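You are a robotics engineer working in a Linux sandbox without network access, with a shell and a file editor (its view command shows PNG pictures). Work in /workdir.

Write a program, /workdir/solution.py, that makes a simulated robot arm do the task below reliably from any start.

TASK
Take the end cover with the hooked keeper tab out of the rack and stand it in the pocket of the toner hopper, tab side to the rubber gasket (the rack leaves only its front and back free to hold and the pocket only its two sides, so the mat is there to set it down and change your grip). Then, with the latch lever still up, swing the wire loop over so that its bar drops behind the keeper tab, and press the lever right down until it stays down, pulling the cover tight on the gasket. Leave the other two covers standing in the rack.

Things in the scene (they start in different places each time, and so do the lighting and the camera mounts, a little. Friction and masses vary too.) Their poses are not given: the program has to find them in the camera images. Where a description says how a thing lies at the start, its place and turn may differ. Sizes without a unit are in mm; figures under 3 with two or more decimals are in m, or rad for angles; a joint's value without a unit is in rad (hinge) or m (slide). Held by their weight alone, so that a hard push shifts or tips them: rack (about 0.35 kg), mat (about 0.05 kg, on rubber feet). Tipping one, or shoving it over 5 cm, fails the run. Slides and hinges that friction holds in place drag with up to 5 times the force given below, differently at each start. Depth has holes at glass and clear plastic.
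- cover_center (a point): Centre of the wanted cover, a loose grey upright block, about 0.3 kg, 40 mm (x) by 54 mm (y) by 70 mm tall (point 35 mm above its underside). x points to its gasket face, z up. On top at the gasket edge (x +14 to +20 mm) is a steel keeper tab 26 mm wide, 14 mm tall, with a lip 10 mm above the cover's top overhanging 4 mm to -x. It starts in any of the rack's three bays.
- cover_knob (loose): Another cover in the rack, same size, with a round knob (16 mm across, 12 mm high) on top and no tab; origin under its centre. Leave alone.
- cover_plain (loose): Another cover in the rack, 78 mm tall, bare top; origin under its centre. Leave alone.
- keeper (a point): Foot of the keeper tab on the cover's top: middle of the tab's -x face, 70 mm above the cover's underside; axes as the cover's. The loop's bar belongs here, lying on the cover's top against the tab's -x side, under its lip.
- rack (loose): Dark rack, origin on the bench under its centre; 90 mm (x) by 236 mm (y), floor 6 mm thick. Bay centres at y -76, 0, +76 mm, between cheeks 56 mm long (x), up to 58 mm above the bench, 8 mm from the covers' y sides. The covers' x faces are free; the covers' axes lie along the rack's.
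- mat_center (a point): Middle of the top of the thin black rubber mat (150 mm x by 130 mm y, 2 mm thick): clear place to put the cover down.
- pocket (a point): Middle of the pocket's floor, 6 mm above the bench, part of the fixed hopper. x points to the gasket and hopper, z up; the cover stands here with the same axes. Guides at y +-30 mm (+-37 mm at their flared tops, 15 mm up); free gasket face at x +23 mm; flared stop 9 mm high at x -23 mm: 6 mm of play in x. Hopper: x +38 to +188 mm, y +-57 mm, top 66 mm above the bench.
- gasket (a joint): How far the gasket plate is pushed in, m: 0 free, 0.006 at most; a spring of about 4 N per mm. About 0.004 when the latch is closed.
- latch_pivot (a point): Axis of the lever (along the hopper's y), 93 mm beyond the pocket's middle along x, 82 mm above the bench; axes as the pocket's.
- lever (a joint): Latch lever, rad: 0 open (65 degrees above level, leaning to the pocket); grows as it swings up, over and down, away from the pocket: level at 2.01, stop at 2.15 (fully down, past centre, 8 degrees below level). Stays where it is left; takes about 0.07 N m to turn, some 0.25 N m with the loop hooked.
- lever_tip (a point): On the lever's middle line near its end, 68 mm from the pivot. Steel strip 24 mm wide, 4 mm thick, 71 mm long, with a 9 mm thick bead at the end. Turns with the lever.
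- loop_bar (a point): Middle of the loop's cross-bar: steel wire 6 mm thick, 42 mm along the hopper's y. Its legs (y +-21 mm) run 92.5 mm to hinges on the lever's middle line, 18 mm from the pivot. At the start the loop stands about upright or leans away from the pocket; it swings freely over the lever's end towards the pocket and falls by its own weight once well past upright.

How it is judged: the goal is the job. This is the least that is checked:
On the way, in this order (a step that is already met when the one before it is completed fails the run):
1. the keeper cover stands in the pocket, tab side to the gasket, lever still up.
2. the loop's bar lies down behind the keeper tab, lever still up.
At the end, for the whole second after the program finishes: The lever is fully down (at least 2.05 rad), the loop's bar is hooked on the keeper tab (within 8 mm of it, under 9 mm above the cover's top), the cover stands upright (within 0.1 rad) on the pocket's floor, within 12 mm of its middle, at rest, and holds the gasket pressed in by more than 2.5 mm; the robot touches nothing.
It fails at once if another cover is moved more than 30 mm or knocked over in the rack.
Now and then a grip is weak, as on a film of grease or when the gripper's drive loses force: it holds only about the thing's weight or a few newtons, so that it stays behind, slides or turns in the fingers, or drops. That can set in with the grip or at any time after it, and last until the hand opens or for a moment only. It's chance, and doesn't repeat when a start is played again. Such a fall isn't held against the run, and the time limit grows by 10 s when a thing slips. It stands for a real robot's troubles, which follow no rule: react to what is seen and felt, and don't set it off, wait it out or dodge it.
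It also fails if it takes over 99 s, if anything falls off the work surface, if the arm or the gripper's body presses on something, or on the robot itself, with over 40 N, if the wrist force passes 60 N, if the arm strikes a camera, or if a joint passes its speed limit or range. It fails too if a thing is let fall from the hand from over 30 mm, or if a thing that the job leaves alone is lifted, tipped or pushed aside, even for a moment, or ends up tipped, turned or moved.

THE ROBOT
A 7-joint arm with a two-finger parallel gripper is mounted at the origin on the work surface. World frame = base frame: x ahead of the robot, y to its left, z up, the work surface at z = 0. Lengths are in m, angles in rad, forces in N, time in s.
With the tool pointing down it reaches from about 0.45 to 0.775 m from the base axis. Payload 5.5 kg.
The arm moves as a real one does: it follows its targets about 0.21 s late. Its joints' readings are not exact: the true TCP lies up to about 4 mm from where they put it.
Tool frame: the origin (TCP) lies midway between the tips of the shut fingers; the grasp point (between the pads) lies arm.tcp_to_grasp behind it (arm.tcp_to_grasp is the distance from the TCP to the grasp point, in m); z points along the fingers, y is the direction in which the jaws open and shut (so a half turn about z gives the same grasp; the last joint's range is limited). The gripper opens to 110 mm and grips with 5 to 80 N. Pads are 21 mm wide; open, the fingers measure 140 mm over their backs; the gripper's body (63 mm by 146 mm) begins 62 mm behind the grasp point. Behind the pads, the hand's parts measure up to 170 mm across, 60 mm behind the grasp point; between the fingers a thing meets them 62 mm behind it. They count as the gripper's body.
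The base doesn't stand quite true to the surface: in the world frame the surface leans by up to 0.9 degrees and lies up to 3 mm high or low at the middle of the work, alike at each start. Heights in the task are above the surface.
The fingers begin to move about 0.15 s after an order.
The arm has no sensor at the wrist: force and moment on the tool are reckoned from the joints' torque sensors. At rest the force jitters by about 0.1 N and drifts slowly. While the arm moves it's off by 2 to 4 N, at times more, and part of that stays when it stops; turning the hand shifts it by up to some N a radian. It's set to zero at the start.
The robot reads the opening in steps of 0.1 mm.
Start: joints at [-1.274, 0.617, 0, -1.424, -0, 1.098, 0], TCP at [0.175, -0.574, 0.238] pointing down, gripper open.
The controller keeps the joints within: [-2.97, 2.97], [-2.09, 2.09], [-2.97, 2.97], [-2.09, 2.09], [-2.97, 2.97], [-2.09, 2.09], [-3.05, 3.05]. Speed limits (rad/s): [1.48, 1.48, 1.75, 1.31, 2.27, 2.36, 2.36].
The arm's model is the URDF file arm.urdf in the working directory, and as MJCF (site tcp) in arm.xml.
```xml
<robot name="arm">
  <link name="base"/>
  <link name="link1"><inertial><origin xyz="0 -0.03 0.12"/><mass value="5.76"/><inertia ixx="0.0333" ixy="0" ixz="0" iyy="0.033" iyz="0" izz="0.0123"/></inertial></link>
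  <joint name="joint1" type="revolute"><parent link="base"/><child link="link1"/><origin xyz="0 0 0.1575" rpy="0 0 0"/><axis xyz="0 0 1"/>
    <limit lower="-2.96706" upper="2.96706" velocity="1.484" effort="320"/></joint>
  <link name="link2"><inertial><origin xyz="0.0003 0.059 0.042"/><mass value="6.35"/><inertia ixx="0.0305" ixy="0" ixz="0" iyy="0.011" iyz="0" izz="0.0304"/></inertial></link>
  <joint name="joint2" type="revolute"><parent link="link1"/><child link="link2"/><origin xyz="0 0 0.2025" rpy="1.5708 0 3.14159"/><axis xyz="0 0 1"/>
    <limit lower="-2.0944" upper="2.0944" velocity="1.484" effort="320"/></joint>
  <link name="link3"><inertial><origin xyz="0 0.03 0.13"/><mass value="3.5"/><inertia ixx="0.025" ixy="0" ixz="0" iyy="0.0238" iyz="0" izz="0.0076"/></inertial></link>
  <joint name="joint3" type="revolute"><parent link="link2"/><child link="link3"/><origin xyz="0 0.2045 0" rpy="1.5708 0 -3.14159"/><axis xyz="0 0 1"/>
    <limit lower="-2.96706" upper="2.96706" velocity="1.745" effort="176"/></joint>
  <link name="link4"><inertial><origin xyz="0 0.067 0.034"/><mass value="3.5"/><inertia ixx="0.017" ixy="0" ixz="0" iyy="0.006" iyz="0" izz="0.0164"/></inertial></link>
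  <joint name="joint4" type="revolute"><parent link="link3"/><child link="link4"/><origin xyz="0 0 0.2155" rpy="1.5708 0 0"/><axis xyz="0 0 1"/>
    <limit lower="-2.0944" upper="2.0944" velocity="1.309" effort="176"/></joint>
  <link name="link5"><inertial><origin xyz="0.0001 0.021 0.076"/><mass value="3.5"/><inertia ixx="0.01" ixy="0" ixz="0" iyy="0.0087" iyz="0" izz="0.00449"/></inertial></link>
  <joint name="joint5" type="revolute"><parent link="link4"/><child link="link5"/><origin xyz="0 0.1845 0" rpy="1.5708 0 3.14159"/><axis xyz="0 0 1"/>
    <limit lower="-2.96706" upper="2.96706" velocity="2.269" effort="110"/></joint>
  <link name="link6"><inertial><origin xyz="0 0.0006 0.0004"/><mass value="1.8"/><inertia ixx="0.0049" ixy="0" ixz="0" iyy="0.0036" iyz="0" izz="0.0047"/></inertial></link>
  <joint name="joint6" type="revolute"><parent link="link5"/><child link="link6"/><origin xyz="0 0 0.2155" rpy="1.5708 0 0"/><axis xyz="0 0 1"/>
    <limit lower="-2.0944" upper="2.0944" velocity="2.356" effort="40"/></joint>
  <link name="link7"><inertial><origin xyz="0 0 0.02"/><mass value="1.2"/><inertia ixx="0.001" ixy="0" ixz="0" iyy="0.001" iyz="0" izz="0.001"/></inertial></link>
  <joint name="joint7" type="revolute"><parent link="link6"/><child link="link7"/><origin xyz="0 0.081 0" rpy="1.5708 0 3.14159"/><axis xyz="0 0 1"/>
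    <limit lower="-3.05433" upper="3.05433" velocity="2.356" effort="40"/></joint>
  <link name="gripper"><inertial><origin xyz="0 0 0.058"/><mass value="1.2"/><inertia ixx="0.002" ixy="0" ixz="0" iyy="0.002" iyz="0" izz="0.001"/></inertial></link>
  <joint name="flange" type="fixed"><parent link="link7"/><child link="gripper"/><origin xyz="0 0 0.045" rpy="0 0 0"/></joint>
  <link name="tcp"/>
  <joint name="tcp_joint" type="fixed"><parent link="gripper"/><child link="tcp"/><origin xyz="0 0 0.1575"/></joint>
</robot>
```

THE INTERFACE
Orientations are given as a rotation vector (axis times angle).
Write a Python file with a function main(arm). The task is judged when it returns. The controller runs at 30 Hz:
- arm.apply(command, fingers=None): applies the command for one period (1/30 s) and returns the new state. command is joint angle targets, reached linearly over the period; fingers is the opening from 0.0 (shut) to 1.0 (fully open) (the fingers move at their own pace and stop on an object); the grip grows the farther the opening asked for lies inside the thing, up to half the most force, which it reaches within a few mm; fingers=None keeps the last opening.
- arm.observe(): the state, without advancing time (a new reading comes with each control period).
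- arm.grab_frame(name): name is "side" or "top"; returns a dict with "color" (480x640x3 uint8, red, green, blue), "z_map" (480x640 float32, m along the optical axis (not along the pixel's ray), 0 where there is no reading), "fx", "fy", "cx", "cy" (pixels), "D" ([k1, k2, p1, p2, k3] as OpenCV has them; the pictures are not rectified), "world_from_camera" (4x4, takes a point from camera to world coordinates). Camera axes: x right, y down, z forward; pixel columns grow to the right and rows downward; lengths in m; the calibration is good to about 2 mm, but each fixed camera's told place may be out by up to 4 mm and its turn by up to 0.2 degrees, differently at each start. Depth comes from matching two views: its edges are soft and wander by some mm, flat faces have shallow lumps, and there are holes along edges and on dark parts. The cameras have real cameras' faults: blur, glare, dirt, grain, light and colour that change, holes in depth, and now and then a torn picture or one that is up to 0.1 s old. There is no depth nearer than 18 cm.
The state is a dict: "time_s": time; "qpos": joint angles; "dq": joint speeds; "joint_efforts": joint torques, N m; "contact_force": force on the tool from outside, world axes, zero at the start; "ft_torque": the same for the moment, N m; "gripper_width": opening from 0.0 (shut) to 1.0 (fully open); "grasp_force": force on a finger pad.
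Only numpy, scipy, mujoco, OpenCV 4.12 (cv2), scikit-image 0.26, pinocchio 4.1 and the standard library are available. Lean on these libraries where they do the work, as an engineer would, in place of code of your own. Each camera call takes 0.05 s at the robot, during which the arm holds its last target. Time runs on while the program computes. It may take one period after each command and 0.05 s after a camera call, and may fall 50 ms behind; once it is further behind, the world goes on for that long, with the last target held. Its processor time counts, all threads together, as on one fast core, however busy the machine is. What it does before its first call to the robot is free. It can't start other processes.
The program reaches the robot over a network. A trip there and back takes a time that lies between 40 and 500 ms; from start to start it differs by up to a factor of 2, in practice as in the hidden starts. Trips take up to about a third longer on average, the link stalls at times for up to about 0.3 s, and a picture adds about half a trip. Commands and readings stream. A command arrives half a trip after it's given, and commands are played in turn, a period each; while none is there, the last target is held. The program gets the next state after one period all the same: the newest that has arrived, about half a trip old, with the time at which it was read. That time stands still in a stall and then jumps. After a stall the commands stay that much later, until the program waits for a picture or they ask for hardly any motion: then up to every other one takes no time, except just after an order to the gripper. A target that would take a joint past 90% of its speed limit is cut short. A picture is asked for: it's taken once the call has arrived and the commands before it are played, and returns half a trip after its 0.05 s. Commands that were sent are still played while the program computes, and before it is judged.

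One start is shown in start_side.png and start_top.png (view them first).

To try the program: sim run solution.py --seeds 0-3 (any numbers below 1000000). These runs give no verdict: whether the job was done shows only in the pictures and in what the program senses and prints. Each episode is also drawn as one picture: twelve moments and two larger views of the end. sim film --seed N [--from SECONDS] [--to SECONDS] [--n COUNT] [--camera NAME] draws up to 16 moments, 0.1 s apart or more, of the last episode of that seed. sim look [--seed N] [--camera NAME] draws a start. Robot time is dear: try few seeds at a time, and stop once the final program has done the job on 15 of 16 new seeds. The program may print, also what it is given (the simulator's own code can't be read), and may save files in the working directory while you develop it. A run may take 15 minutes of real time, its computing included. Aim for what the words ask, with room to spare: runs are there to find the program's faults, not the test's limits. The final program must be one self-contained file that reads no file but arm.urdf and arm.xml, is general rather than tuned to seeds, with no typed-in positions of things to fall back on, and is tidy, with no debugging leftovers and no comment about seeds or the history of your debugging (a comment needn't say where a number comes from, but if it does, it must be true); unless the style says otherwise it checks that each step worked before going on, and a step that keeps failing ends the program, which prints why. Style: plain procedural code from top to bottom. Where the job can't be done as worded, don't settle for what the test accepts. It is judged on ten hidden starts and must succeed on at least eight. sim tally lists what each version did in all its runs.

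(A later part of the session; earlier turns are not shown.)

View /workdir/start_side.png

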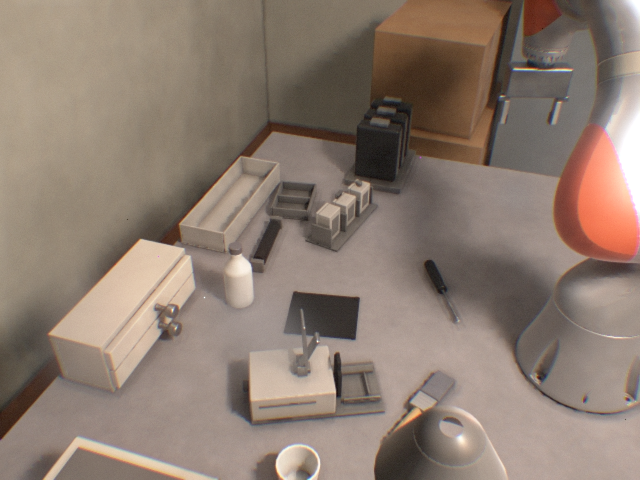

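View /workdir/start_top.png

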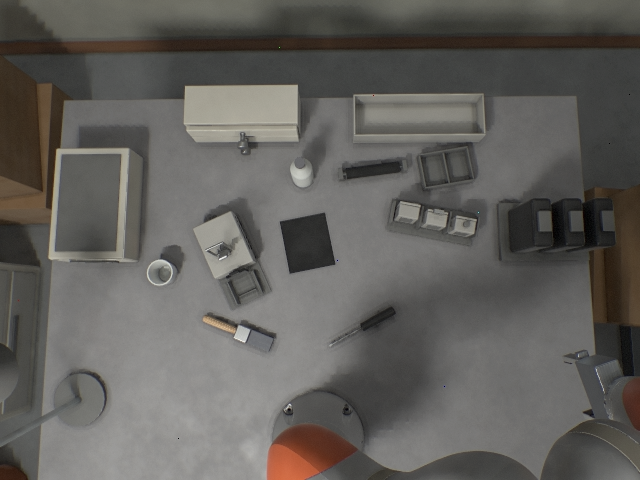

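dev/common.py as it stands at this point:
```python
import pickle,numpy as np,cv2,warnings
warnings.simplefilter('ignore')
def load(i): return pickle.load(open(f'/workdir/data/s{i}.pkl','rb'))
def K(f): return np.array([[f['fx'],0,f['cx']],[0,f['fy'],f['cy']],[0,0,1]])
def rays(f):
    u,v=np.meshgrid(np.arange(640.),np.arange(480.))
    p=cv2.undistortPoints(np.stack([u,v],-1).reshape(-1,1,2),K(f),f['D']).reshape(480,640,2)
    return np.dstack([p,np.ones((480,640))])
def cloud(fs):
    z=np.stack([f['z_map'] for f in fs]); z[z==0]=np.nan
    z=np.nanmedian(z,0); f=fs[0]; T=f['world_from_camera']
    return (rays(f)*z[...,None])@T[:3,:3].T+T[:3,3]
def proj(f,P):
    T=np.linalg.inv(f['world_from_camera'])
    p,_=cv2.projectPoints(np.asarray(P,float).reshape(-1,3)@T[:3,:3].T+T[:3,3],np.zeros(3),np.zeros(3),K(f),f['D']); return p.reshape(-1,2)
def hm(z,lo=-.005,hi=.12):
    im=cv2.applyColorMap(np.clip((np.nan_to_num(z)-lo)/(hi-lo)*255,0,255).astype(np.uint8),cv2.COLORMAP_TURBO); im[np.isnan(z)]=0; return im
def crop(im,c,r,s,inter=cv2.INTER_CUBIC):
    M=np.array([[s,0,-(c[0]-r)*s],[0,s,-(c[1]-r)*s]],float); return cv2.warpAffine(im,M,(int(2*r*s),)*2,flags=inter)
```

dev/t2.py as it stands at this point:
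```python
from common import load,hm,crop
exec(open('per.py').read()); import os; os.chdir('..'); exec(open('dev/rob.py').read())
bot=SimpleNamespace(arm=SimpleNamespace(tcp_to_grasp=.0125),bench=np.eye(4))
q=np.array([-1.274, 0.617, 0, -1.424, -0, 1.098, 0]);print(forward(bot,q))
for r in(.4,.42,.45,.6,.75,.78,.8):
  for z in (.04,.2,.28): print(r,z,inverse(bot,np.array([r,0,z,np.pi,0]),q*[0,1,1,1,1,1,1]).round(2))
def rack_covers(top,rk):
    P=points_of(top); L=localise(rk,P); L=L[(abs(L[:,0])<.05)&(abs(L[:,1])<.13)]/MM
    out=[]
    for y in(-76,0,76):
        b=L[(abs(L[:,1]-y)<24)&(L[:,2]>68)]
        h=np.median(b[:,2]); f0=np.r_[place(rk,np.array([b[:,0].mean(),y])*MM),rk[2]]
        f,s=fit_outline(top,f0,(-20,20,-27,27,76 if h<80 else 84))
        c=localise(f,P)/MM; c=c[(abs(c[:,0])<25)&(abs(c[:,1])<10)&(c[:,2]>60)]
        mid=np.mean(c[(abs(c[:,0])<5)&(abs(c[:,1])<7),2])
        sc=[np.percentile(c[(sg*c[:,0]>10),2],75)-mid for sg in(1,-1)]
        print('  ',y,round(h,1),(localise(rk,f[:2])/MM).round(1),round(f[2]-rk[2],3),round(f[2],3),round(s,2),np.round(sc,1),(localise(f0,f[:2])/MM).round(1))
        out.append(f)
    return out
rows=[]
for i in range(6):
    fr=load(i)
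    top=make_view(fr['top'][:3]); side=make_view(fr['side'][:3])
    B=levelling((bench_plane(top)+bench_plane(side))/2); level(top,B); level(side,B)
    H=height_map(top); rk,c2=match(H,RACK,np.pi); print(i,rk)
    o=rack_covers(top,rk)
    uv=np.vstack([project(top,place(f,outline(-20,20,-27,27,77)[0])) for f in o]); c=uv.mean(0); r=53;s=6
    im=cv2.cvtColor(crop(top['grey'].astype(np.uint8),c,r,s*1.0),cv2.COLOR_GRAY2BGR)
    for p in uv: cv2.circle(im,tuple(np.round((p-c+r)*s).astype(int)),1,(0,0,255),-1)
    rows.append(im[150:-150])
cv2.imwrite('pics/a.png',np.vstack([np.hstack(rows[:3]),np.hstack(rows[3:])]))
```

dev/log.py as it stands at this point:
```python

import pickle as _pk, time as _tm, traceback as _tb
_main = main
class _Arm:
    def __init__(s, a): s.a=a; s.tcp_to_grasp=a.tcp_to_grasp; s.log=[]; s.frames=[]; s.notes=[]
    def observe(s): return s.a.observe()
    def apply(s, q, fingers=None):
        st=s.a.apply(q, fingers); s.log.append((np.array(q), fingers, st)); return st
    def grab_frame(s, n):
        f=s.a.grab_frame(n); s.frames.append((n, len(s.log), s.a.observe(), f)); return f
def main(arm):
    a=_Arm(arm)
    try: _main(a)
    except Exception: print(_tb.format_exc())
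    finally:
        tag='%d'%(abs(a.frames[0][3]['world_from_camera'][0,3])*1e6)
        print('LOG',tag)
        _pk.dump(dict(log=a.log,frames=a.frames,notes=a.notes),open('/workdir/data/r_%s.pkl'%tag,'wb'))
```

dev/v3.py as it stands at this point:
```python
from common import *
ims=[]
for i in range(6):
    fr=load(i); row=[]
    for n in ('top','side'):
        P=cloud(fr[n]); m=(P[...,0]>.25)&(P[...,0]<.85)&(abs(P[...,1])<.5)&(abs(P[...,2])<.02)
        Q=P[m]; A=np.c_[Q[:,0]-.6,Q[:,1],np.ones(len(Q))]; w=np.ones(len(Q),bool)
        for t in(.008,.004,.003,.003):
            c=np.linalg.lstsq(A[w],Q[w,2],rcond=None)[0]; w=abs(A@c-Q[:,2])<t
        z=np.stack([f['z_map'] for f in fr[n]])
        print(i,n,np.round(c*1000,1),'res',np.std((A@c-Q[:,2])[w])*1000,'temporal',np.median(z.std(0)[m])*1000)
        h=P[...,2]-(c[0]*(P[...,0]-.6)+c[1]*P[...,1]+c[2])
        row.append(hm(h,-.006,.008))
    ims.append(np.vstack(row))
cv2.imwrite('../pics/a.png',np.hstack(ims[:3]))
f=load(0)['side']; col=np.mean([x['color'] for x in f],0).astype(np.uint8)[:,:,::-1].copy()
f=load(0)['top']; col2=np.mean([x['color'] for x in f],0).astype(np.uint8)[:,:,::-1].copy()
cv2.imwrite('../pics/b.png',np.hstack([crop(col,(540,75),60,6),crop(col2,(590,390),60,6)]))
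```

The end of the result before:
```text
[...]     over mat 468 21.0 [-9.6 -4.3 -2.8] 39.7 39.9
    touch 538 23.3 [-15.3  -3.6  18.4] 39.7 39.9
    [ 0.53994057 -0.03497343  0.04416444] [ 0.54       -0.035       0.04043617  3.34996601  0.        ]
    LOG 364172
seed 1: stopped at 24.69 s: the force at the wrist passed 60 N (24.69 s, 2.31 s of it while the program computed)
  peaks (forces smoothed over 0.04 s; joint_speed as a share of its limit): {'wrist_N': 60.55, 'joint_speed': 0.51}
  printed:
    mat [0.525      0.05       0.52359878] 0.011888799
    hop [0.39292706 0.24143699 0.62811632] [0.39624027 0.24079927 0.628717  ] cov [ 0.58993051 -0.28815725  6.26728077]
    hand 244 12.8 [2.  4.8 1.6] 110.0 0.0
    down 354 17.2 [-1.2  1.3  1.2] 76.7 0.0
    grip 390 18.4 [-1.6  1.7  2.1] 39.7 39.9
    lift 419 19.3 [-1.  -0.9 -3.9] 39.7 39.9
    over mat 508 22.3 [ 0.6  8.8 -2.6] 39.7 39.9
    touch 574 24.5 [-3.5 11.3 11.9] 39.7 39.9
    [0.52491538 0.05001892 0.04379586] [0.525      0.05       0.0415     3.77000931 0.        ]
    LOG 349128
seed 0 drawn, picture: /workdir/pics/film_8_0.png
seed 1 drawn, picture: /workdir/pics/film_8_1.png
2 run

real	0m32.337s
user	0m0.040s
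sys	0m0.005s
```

```bash
cd /workdir; cat > dev/lg.py <<'E'
import sys,os; os.chdir('/workdir'); import pickle
exec(open('dev/per.py').read()); exec(open('dev/rob.py').read())
np.set_printoptions(linewidth=200,suppress=True)
d=pickle.load(open('data/r_%s.pkl'%sys.argv[1],'rb'))
bot=SimpleNamespace(arm=SimpleNamespace(tcp_to_grasp=.0125),bench=np.eye(4))
for i in range(int(sys.argv[2]),min(int(sys.argv[3]),len(d['log'])),int(sys.argv[4]) if len(sys.argv)>4 else 1):
    q,f,s=d['log'][i]
    print(i,'%.2f'%s['time_s'],(forward(bot,q)[0]*1000).round(1),(forward(bot,s['qpos'])[0]*1000).round(1),s['contact_force'].round(1),s['ft_torque'].round(2),f,round(s['gripper_width']*110,1),round(s['grasp_force'],1))
E
python dev/lg.py 364172 318 545 2;python dev/lg.py 349128 500 600 3
```

View /workdir/pics/film_8_0.png

```text
318 16.03 [ 562.3 -197.7   47.9] [ 562.2 -197.7   50.1] [ 1.6  0.2 -0.5] [ 0.07 -0.27 -0.03] 0.6 98.4 0.0
320 16.10 [ 562.3 -197.7   47.9] [ 562.2 -197.7   49.1] [ 0.8  0.7 -0.6] [ 0.14 -0.14 -0.03] 0.6 76.7 0.0
322 16.17 [ 562.3 -197.7   47.9] [ 562.2 -197.7   48.6] [ 0.6  0.5 -0.8] [ 0.12 -0.13 -0.02] 0.0 68.6 0.0
324 16.23 [ 562.3 -197.7   47.9] [ 562.3 -197.7   48.3] [ 0.8  0.3 -0.2] [ 0.08 -0.12 -0.01] 0.0 66.7 0.0
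326 16.28 [ 562.3 -197.7   47.9] [ 562.3 -197.7   48.1] [0.3 0.4 0. ] [ 0.09 -0.05 -0.03] 0.0 66.2 0.0
328 16.37 [ 562.3 -197.7   47.9] [ 562.3 -197.7   48. ] [-0.3  0.1  0.4] [ 0.05  0.06 -0.  ] 0.0 66.0 0.0
330 16.40 [ 562.3 -197.7   47.9] [ 562.3 -197.7   48. ] [-0.2  0.1  0.1] [ 0.05  0.05 -0.  ] 0.0 63.0 0.0
332 16.50 [ 562.3 -197.7   47.9] [ 562.3 -197.7   48. ] [-1.9  2.   0.9] [ 0.36  0.15 -0.07] 0.0 39.7 39.9
334 16.56 [ 562.3 -197.7   47.9] [ 562.2 -197.7   47.9] [0.1 1.2 0.6] [ 0.23 -0.07 -0.06] 0.0 39.7 39.9
336 16.63 [ 562.3 -197.7   47.9] [ 562.2 -197.7   48. ] [0.1 1.2 0.7] [ 0.24 -0.05 -0.06] 0.0 39.7 39.9
338 16.70 [ 562.3 -197.7   47.9] [ 562.2 -197.7   47.9] [0.  1.3 0.8] [ 0.23 -0.03 -0.07] 0.0 39.7 39.9
340 16.77 [ 562.3 -197.7   47.9] [ 562.3 -197.7   48. ] [-0.   1.2  0.7] [ 0.24 -0.04 -0.06] 0.0 39.7 39.9
342 16.82 [ 562.3 -197.7   47.9] [ 562.2 -197.7   48. ] [0.  1.2 0.8] [ 0.27 -0.05 -0.05] 0.0 39.7 39.9
344 16.90 [ 562.3 -197.7   47.9] [ 562.2 -197.7   48. ] [0.1 1.3 0.8] [ 0.23 -0.05 -0.06] 0.0 39.7 39.9
346 16.97 [ 562.3 -197.7   47.9] [ 562.2 -197.7   48. ] [-0.   1.1  0.8] [ 0.23 -0.05 -0.05] 0.0 39.7 39.9
348 17.03 [ 562.3 -197.7   47.9] [ 562.2 -197.7   48. ] [0.  1.2 0.9] [ 0.22 -0.05 -0.06] 0.0 39.7 39.9
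350 17.10 [ 562.3 -197.7   47.9] [ 562.2 -197.7   47.9] [0.1 1.3 0.9] [ 0.23 -0.04 -0.05] 0.0 39.7 39.9
352 17.15 [ 562.3 -197.7   47.9] [ 562.2 -197.7   47.9] [-0.1  1.1  0.9] [ 0.24 -0.05 -0.04] 0.0 39.7 39.9
354 17.23 [ 562.3 -197.7   47.9] [ 562.3 -197.7   48. ] [-0.   1.1  1. ] [ 0.24 -0.03 -0.05] 0.0 39.7 39.9
356 17.30 [ 562.3 -197.7   47.9] [ 562.2 -197.7   47.9] [-0.   1.2  0.9] [ 0.24 -0.04 -0.05] 0.0 39.7 39.9
358 17.37 [ 562.3 -197.7   48.3] [ 562.2 -197.7   47.9] [-0.   1.2  0.8] [ 0.21 -0.03 -0.05] None 39.7 39.9
360 17.42 [ 562.3 -197.7   50.9] [ 562.2 -197.7   48. ] [-0.   1.1  0.8] [ 0.22 -0.05 -0.06] None 39.7 39.9
362 17.50 [ 562.3 -197.6   55.8] [ 562.2 -197.7   48. ] [ 0.3  0.8 -0.7] [ 0.16 -0.1  -0.05] None 39.7 39.9
364 17.57 [ 562.3 -197.5   62.6] [ 562.2 -197.7   48.2] [ 0.5  0.8 -5.1] [ 0.15 -0.17 -0.04] None 39.7 39.9
366 17.63 [ 562.3 -197.4   70.8] [ 562.1 -197.6   49.4] [-0.2  0.5 -6.1] [ 0.08 -0.09 -0.02] None 39.7 39.9
368 17.70 [ 562.3 -197.2   80.2] [ 562.1 -197.6   52.1] [ 0.1  1.4 -4.8] [ 0.29 -0.08 -0.08] None 39.7 39.9
370 17.77 [ 562.3 -197.1   90.2] [ 562.1 -197.5   56.5] [ 0.   0.5 -5.4] [ 0.13 -0.1  -0.03] None 39.7 39.9
372 17.83 [ 562.3 -197.   100.5] [ 562.2 -197.4   62.4] [ 0.8  0.7 -5. ] [ 0.14 -0.21 -0.04] None 39.7 39.9
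374 17.90 [ 562.3 -196.8  110.7] [ 562.2 -197.4   69.8] [ 1.2  0.4 -5.7] [ 0.07 -0.32 -0.03] None 39.7 39.9
376 17.95 [ 562.3 -196.7  120.4] [ 562.3 -197.3   76.1] [ 1.1  0.  -3. ] [ 0.01 -0.2  -0.  ] None 39.7 39.9
378 18.03 [ 562.3 -196.6  129.3] [ 562.4 -197.2   87.5] [ 1.6  0.1 -2.5] [ 0.07 -0.28 -0.02] None 39.7 39.9
380 18.09 [ 562.3 -196.4  136.8] [ 562.4 -197.1   95.9] [ 0.4 -0.8 -3.1] [-0.08 -0.12  0.04] None 39.7 39.9
382 18.17 [ 562.3 -196.4  142.7] [ 562.5 -196.9  106.8] [ 1.3 -0.4 -5. ] [-0.04 -0.34  0.  ] None 39.7 39.9
384 18.23 [ 562.3 -196.3  146.6] [ 562.5 -196.8  115. ] [ 0.4 -1.2 -3.5] [-0.14 -0.16  0.04] None 39.7 39.9
386 18.28 [ 562.3 -196.3  147.9] [ 562.5 -196.7  122.6] [ 2.9 -0.5 -4.1] [-0.05 -0.58  0.  ] None 39.7 39.9
388 18.36 [ 562.4 -195.6  147.9] [ 562.5 -196.6  131.3] [-0.  -0.7 -2.3] [-0.08 -0.03  0.03] None 39.7 39.9
390 18.38 [ 562.4 -193.5  147.9] [ 562.5 -196.6  133. ] [ 0.9  0.6 -1.8] [ 0.13 -0.16 -0.03] None 39.7 39.9
392 18.50 [ 562.4 -190.2  147.9] [ 562.5 -196.4  142.2] [ 0.6 -0.3 -1.8] [ 0.02 -0.11 -0.  ] None 39.7 39.9
394 18.56 [ 562.4 -185.7  147.9] [ 562.4 -196.2  144.4] [ 0.3 -0.2 -2.7] [ 0.01 -0.12  0.01] None 39.7 39.9
396 18.63 [ 562.4 -180.2  147.9] [ 562.4 -195.7  146.1] [ 0.3  0.2 -4.6] [ 0.11 -0.16 -0.05] None 39.7 39.9
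398 18.69 [ 562.2 -173.9  147.9] [ 562.3 -194.7  146.8] [-0.  -0.4 -3.6] [ 0.01 -0.07 -0.02] None 39.7 39.9
400 18.77 [ 562.  -166.7  147.8] [ 562.4 -192.5  147.3] [ 1.5  0.  -3.9] [ 0.1  -0.35 -0.05] None 39.7 39.9
402 18.83 [ 561.7 -158.9  147.8] [ 562.3 -189.4  147.5] [ 0.5 -0.8 -3.5] [-0.07 -0.15  0.01] None 39.7 39.9
404 18.89 [ 561.2 -150.6  147.8] [ 562.3 -185.8  147.6] [ 1.8 -2.2 -2.8] [-0.28 -0.32  0.07] None 39.7 39.9
406 18.97 [ 560.5 -141.9  147.8] [ 562.3 -180.1  147.7] [-0.3 -0.7 -2.8] [-0.04  0.05 -0.01] None 39.7 39.9
408 19.03 [ 559.7 -132.8  147.8] [ 562.2 -174.1  147.7] [ 0.  -0.4 -3.1] [ 0.02 -0.05 -0.01] None 39.7 39.9
410 19.09 [ 558.7 -123.6  147.8] [ 562.  -168.2  147.7] [-0.2 -0.4 -3.5] [ 0.05 -0.01 -0.01] None 39.7 39.9
412 19.16 [ 557.5 -114.3  147.7] [ 561.7 -160.8  147.7] [-2.6  0.5 -2.9] [ 0.18  0.41 -0.07] None 39.7 39.9
414 19.23 [ 556.2 -105.   147.7] [ 561.2 -151.8  147.7] [-3.8 -0.  -3.4] [ 0.06  0.58 -0.06] None 39.7 39.9
416 19.28 [554.8 -95.9 147.7] [ 560.7 -145.5  147.7] [-4.1 -0.2 -4.5] [ 0.06  0.59 -0.07] None 39.7 39.9
418 19.37 [553.2 -87.1 147.7] [ 559.8 -134.5  147.7] [-4.2 -0.6 -4.6] [-0.    0.66 -0.08] None 39.7 39.9
420 19.42 [551.5 -78.6 147.7] [ 559.1 -127.8  147.7] [-4.2  0.2 -3.3] [ 0.1   0.71 -0.13] None 39.7 39.9
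422 19.50 [549.8 -70.5 147.7] [ 557.8 -116.4  147.7] [-4.6 -0.1 -4.1] [ 0.07  0.75 -0.14] None 39.7 39.9
424 19.57 [548.1 -63.  147.7] [ 556.5 -107.3  147.6] [-5.8 -1.1 -3.4] [-0.09  0.97 -0.16] None 39.7 39.9
426 19.63 [546.5 -56.1 147.7] [555.1 -98.3 147.6] [-7.2 -0.1 -2.8] [-0.01  1.22 -0.25] None 39.7 39.9
428 19.70 [544.9 -50.  147.6] [553.6 -89.6 147.6] [-7.3 -2.3 -3.6] [-0.33  1.24 -0.22] None 39.7 39.9
430 19.76 [543.5 -44.6 147.6] [552.2 -82.2 147.6] [-7.5 -2.9 -3.4] [-0.44  1.24 -0.22] None 39.7 39.9
432 19.83 [542.2 -40.2 147.6] [550.4 -73.1 147.6] [-7.8 -1.1 -3.7] [-0.12  1.28 -0.31] None 39.7 39.9
434 19.89 [541.3 -36.7 147.6] [548.9 -66.5 147.6] [-8.1 -2.7 -2.6] [-0.44  1.36 -0.3 ] None 39.7 39.9
436 19.96 [540.5 -34.3 147.6] [547.3 -59.6 147.6] [-8.9 -2.5 -3. ] [-0.38  1.51 -0.36] None 39.7 39.9
438 20.02 [540.2 -33.1 147.6] [545.7 -53.3 147.6] [-7.2 -3.6 -3. ] [-0.59  1.21 -0.29] None 39.7 39.9
440 20.10 [540.1 -32.9 147.3] [544.1 -47.2 147.6] [-9.6 -5.2 -3. ] [-0.87  1.65 -0.4 ] None 39.7 39.9
442 20.17 [540.1 -33.  144.6] [542.9 -42.6 147.6] [-9.5 -4.8 -2.6] [-0.81  1.62 -0.42] None 39.7 39.9
444 20.23 [540.1 -33.  139.5] [542.  -39.4 147.6] [-10.5  -5.1  -4.1] [-0.82  1.75 -0.46] None 39.7 39.9
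446 20.28 [540.1 -33.1 132.6] [541.3 -37.1 147.6] [-10.6  -5.9  -3.1] [-0.97  1.78 -0.48] None 39.7 39.9
448 20.37 [540.1 -33.2 124.3] [540.7 -35.  147.1] [-10.7  -7.3  -1.9] [-1.23  1.81 -0.48] None 39.7 39.9
450 20.43 [540.1 -33.4 114.8] [540.5 -34.1 145.7] [-7.9 -6.  -2.8] [-0.95  1.35 -0.37] None 39.7 39.9
452 20.48 [540.1 -33.5 104.8] [540.4 -33.7 143.6] [-7.6 -5.5 -2.4] [-0.88  1.27 -0.34] None 39.7 39.9
454 20.56 [540.1 -33.7  94.5] [540.3 -33.4 138.7] [-9.  -5.1 -1.6] [-0.86  1.52 -0.43] None 39.7 39.9
456 20.63 [540.1 -33.8  84.4] [540.3 -33.3 131.7] [-9.7 -5.4 -3.8] [-0.78  1.66 -0.47] None 39.7 39.9
458 20.70 [540.1 -33.9  75. ] [540.3 -33.4 124.1] [-9.4 -4.5 -1.9] [-0.76  1.63 -0.46] None 39.7 39.9
460 20.77 [540.1 -34.1  66.6] [540.3 -33.5 115.5] [-10.   -4.3  -2.7] [-0.69  1.7  -0.48] None 39.7 39.9
462 20.83 [540.  -34.2  59.7] [540.3 -33.6 106.2] [-8.8 -6.5 -2.4] [-1.08  1.49 -0.42] None 39.7 39.9
464 20.90 [540.  -34.2  54.7] [540.3 -33.7  96.6] [-10.8  -5.2  -4.5] [-0.77  1.85 -0.52] None 39.7 39.9
466 20.97 [540.  -34.3  52. ] [540.3 -33.8  87.1] [-10.   -5.3  -2.2] [-0.89  1.72 -0.49] None 39.7 39.9
468 21.02 [540.  -34.3  51.6] [540.2 -33.9  79.3] [-9.9 -4.8 -3.1] [-0.79  1.68 -0.48] None 39.7 39.9
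470 21.10 [540.  -34.3  51.6] [540.1 -34.   70.2] [-9.6 -4.6 -3.8] [-0.73  1.66 -0.47] None 39.7 39.9
472 21.17 [540.  -34.3  51.6] [540.1 -34.1  63.7] [-10.3  -4.5  -2.3] [-0.8   1.77 -0.51] None 39.7 39.9
474 21.23 [540.  -34.3  51.6] [540.  -34.2  58.7] [-9.6 -6.1 -3.3] [-1.03  1.66 -0.47] None 39.7 39.9
476 21.30 [540.  -34.3  51.6] [539.9 -34.2  55.6] [-11.7  -3.6  -4.3] [-0.56  2.   -0.58] None 39.7 39.9
478 21.35 [540.  -34.3  51.6] [539.9 -34.2  54.2] [-10.2  -5.   -1.9] [-0.88  1.75 -0.5 ] None 39.7 39.9
480 21.43 [540.  -34.3  51.6] [539.9 -34.2  52.9] [-8.6 -3.8 -2.9] [-0.62  1.48 -0.43] None 39.7 39.9
482 21.48 [540.  -34.3  51.6] [539.9 -34.3  52.3] [-9.9 -3.7 -3.4] [-0.57  1.69 -0.48] None 39.7 39.9
484 21.56 [540.  -34.3  51.6] [540.  -34.3  52. ] [-9.3 -4.  -4.3] [-0.57  1.57 -0.45] None 39.7 39.9
486 21.63 [540.  -34.3  51.6] [540.  -34.3  51.8] [-9.2 -4.4 -4.6] [-0.62  1.58 -0.45] None 39.7 39.9
488 21.70 [540.  -34.3  51.1] [540.  -34.3  51.7] [-9.3 -4.2 -4.4] [-0.59  1.57 -0.46] None 39.7 39.9
490 21.77 [540.  -34.3  50.6] [540.  -34.3  51.6] [-9.  -3.8 -4.1] [-0.54  1.55 -0.45] None 39.7 39.9
492 21.83 [540.  -34.3  50. ] [540.  -34.3  51.5] [-9.1 -3.8 -3.7] [-0.57  1.56 -0.44] None 39.7 39.9
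494 21.90 [540.  -34.3  49.5] [540.  -34.3  51.3] [-9.1 -4.4 -3.4] [-0.68  1.55 -0.44] None 39.7 39.9
496 21.97 [540.  -34.3  49. ] [540.  -34.3  50.9] [-10.1  -3.8  -3.6] [-0.57  1.72 -0.49] None 39.7 39.9
498 22.02 [540.  -34.3  48.4] [540.  -34.3  50.6] [-9.9 -4.3 -3.1] [-0.69  1.71 -0.49] None 39.7 39.9
500 22.09 [540.  -34.3  47.9] [540.  -34.3  50.1] [-10.   -4.3  -2.9] [-0.69  1.7  -0.48] None 39.7 39.9
502 22.15 [540.  -34.3  47.4] [540.  -34.3  49.7] [-9.7 -4.6 -3.2] [-0.72  1.64 -0.47] None 39.7 39.9
504 22.15 [540.  -34.3  46.9] [540.  -34.3  49.7] [-9.7 -4.6 -3.2] [-0.72  1.64 -0.47] None 39.7 39.9
506 22.15 [540.  -34.3  46.3] [540.  -34.3  49.7] [-9.7 -4.6 -3.2] [-0.72  1.64 -0.47] None 39.7 39.9
508 22.35 [540.  -34.4  45.8] [539.9 -34.3  48.2] [-9.7 -4.4 -3. ] [-0.71  1.66 -0.47] None 39.7 39.9
510 22.42 [540.  -34.4  45.3] [539.9 -34.3  47.9] [-9.6 -3.9 -3. ] [-0.61  1.63 -0.46] None 39.7 39.9
512 22.49 [540.  -34.4  44.7] [540.  -34.3  47.7] [-9.6 -4.1 -2.9] [-0.66  1.64 -0.47] None 39.7 39.9
514 22.57 [540.  -34.4  44.2] [540.  -34.3  47.4] [-9.1 -4.8 -2.9] [-0.78  1.57 -0.44] None 39.7 39.9
516 22.63 [540.  -34.4  43.7] [540.  -34.3  47. ] [-9.5 -4.9 -3.4] [-0.75  1.62 -0.45] None 39.7 39.9
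518 22.68 [540.  -34.4  43.1] [540.  -34.3  46.7] [-9.6 -5.3 -3.7] [-0.82  1.66 -0.45] None 39.7 39.9
520 22.76 [540.  -34.4  42.6] [540.  -34.3  46.2] [-9.2 -4.8 -3.4] [-0.75  1.56 -0.45] None 39.7 39.9
522 22.82 [540.  -34.4  42.1] [540.  -34.3  45.7] [-9.  -3.6 -3.1] [-0.59  1.55 -0.45] None 39.7 39.9
524 22.90 [540.  -34.4  41.5] [540.  -34.4  45.1] [-9.1 -3.7 -2.6] [-0.61  1.56 -0.44] None 39.7 39.9
526 22.96 [540.  -34.4  41. ] [540.  -34.4  44.7] [-9.2 -5.  -2.7] [-0.84  1.56 -0.43] None 39.7 39.9
528 23.02 [540.  -34.4  40.5] [540.  -34.4  44.1] [-9.7 -6.2 -2.1] [-1.06  1.65 -0.46] None 39.7 39.9
530 23.09 [540.  -34.4  39.9] [540.  -34.4  43.6] [-9.3 -6.9 -1.9] [-1.19  1.6  -0.45] None 39.7 39.9
532 23.17 [540.  -34.4  39.4] [540.  -34.4  43. ] [-9.5 -5.6 -3.4] [-0.9   1.62 -0.45] None 39.7 39.9
534 23.23 [540.  -34.4  38.9] [539.9 -34.4  42.5] [-10.5  -4.7  -2.3] [-0.78  1.8  -0.52] None 39.7 39.9
536 23.29 [540.  -34.5  38.3] [540.  -34.4  42. ] [-10.8  -4.4  -1. ] [-0.74  1.85 -0.52] None 39.7 39.9
538 23.37 [540.  -34.5  38.1] [540.  -34.4  41.7] [-18.3  -3.1  28. ] [-0.85  3.24 -0.56] None 39.7 39.9
540 23.43 [540.  -34.5  38.1] [540.  -34.4  41.6] [-24.1  -2.2  48.1] [-0.88  4.35 -0.6 ] None 39.7 39.9
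500 22.03 [525.   50.9  64.1] [525.2  51.4 108.3] [ 0.9  9.8 -3.7] [ 0.24 -0.02 -0.76] None 39.7 39.9
503 22.15 [525.   50.7  54.4] [525.2  51.2  91.6] [ 1.1 10.  -2.8] [ 0.22  0.09 -0.76] None 39.7 39.9
506 22.25 [525.   50.7  49.5] [525.2  51.   77.8] [ 0.4  8.9 -2.9] [ 0.19  0.12 -0.69] None 39.7 39.9
509 22.36 [525.   50.7  49.1] [525.   50.9  65. ] [ 0.1  9.6 -4.6] [ 0.24  0.01 -0.77] None 39.7 39.9
512 22.45 [525.   50.7  49.1] [524.9  50.8  57.2] [-0.3  9.  -4.8] [ 0.22  0.03 -0.73] None 39.7 39.9
515 22.56 [525.   50.7  49.1] [524.9  50.7  52.3] [-0.   9.6 -3. ] [ 0.21  0.13 -0.77] None 39.7 39.9
518 22.64 [525.   50.7  49.1] [524.9  50.7  50.5] [-0.5 10.6 -3. ] [ 0.22  0.11 -0.86] None 39.7 39.9
521 22.75 [525.   50.7  49.1] [524.9  50.7  49.6] [ 1.  10.4 -3.5] [ 0.25  0.03 -0.8 ] None 39.7 39.9
524 22.86 [525.   50.7  49.1] [524.9  50.6  49.2] [ 1.2 10.3 -2.6] [ 0.23  0.06 -0.78] None 39.7 39.9
527 22.95 [525.   50.7  48.8] [524.9  50.6  49.1] [ 1.3 10.8 -2.4] [ 0.23  0.08 -0.81] None 39.7 39.9
530 23.05 [525.   50.6  48. ] [524.9  50.6  49. ] [ 0.8 10.9 -2.4] [ 0.24  0.09 -0.85] None 39.7 39.9
533 23.16 [525.   50.6  47.2] [524.9  50.6  48.9] [ 0.8 10.5 -2.3] [ 0.21  0.09 -0.81] None 39.7 39.9
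536 23.26 [525.   50.6  46.4] [524.9  50.6  48.4] [ 1.5 10.4 -2.6] [ 0.23  0.07 -0.78] None 39.7 39.9
539 23.36 [525.   50.6  45.6] [524.9  50.6  47.8] [ 0.8  9.8 -2.5] [ 0.22  0.09 -0.75] None 39.7 39.9
542 23.46 [525.   50.6  44.8] [524.9  50.6  47. ] [ 1.2 10.1 -2.9] [ 0.22  0.04 -0.77] None 39.7 39.9
545 23.56 [525.   50.6  44. ] [524.9  50.6  46.3] [ 0.9 10.8 -3.3] [ 0.27  0.03 -0.82] None 39.7 39.9
548 23.65 [525.   50.6  43.2] [524.9  50.6  45.5] [ 1.  10.4 -3.1] [ 0.24  0.04 -0.8 ] None 39.7 39.9
551 23.74 [525.   50.6  42.4] [524.9  50.6  44.8] [ 0.7  9.9 -3.4] [ 0.24  0.01 -0.76] None 39.7 39.9
554 23.86 [525.   50.6  41.6] [524.9  50.6  43.9] [ 1.5  9.  -3.4] [ 0.21 -0.01 -0.68] None 39.7 39.9
557 23.95 [525.   50.6  40.9] [524.9  50.6  43.2] [ 1.4  9.9 -4. ] [ 0.26 -0.06 -0.74] None 39.7 39.9
560 24.06 [525.   50.5  40.1] [524.9  50.6  42.3] [ 0.4  9.3 -4.8] [ 0.26 -0.08 -0.72] None 39.7 39.9
563 24.15 [525.   50.5  39.3] [524.9  50.6  41.6] [-0.4  9.7 -3.3] [ 0.22  0.07 -0.78] None 39.7 39.9
566 24.26 [525.   50.5  38.5] [524.9  50.5  40.7] [-0.5  9.8 -2.3] [ 0.2   0.14 -0.79] None 39.7 39.9
569 24.36 [525.   50.5  37.7] [524.9  50.5  39.9] [-0.8  9.9 -3.4] [ 0.23  0.07 -0.82] None 39.7 39.9
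572 24.46 [525.   50.5  36.9] [524.9  50.5  39.1] [-0.7  9.9 -3.5] [ 0.24  0.03 -0.79] None 39.7 39.9
575 24.56 [525.   50.5  36.6] [525.   50.6  38.7] [-9.3 10.8 33.1] [ 0.03  1.69 -0.85] None 39.7 39.9
```

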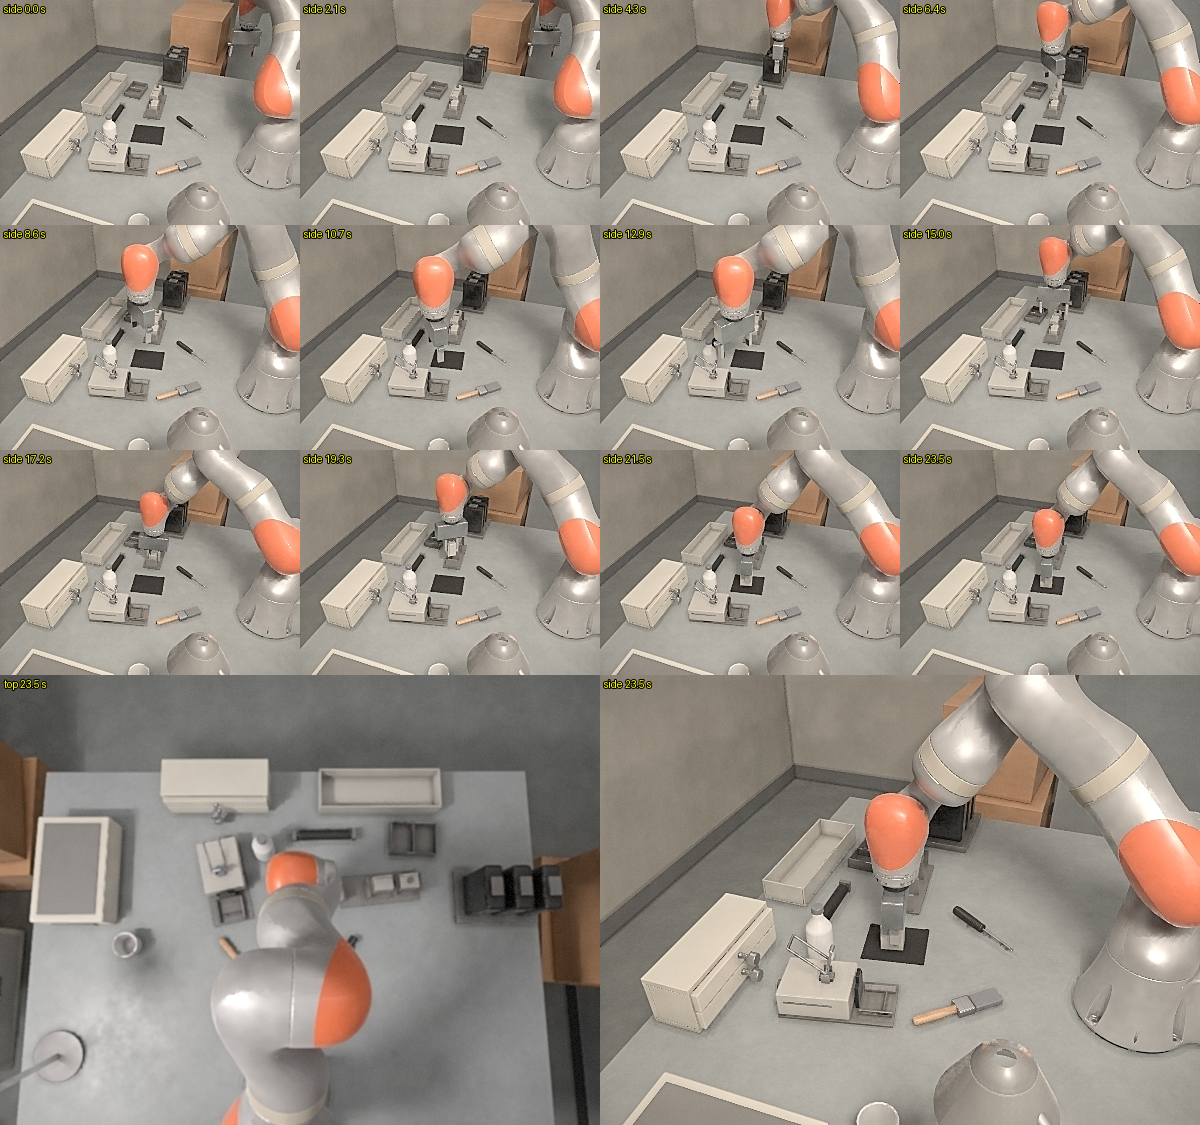

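```bash
cd /workdir; cat > dev/t3.py <<'E'
import sys,os; os.chdir('/workdir'); import pickle
sys.path.insert(0,'dev'); from common import crop
exec(open('dev/per.py').read()); exec(open('dev/rob.py').read())
np.set_printoptions(linewidth=200,suppress=True)
rows=[]
for tag in('364172','349128'):
    d=pickle.load(open('data/r_%s.pkl'%tag,'rb'))
    bot=SimpleNamespace(arm=SimpleNamespace(tcp_to_grasp=.0125),bench=d['notes'][0]['bench'])
    F=d['frames']; row=[]
    for k in range(4):
        fs=F[6+3*k:8+3*k]; v=make_view([f[3] for f in fs]); level(v,bot.bench)
        p,ax=forward(bot,fs[-1][2]['qpos'])
        L=(points_of(v)-p)@ax/MM; L=L[(abs(L[:,0])<70)&(abs(L[:,1])<100)&(L[:,2]>-170)&(L[:,2]<25)]
        im=np.zeros((640,480,3),np.uint8)
        s=2.3
        def pt(a,b,o): return (int(240+a*s),int(o+b*s))
        B=L[(L[:,2]<-70)&(L[:,2]>-125)]
        for q in B: cv2.circle(im,pt(q[1],q[0],110),0,(255,255,255),-1)
        for q in L[L[:,2]>-50]: cv2.circle(im,pt(q[1],q[0],110),0,(0,255,255),-1)
        cv2.rectangle(im,pt(-73,-31.5,110),pt(73,31.5,110),(0,0,255))
        for q in L: cv2.circle(im,pt(q[1],q[2],590),0,(255,255,255),-1)
        cv2.rectangle(im,pt(-73,-62,590),pt(73,-135,590),(0,0,255)); cv2.rectangle(im,pt(-70,-62,590),pt(70,12.5,590),(0,0,255))
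        row.append(im)
    rows.append(np.hstack(row))
cv2.imwrite('pics/a.png',np.vstack(rows))
cv2.imwrite('pics/b.png',np.hstack([crop(F[6+3*k][3]['color'][:,:,::-1].copy(),project(v,forward(bot,F[6+3*k][2]['qpos'])[0][None]+[0,0,.06])[0],80,3) for k in range(4)]))
E
python dev/t3.py
```

View /workdir/pics/a.png

View /workdir/pics/b.png

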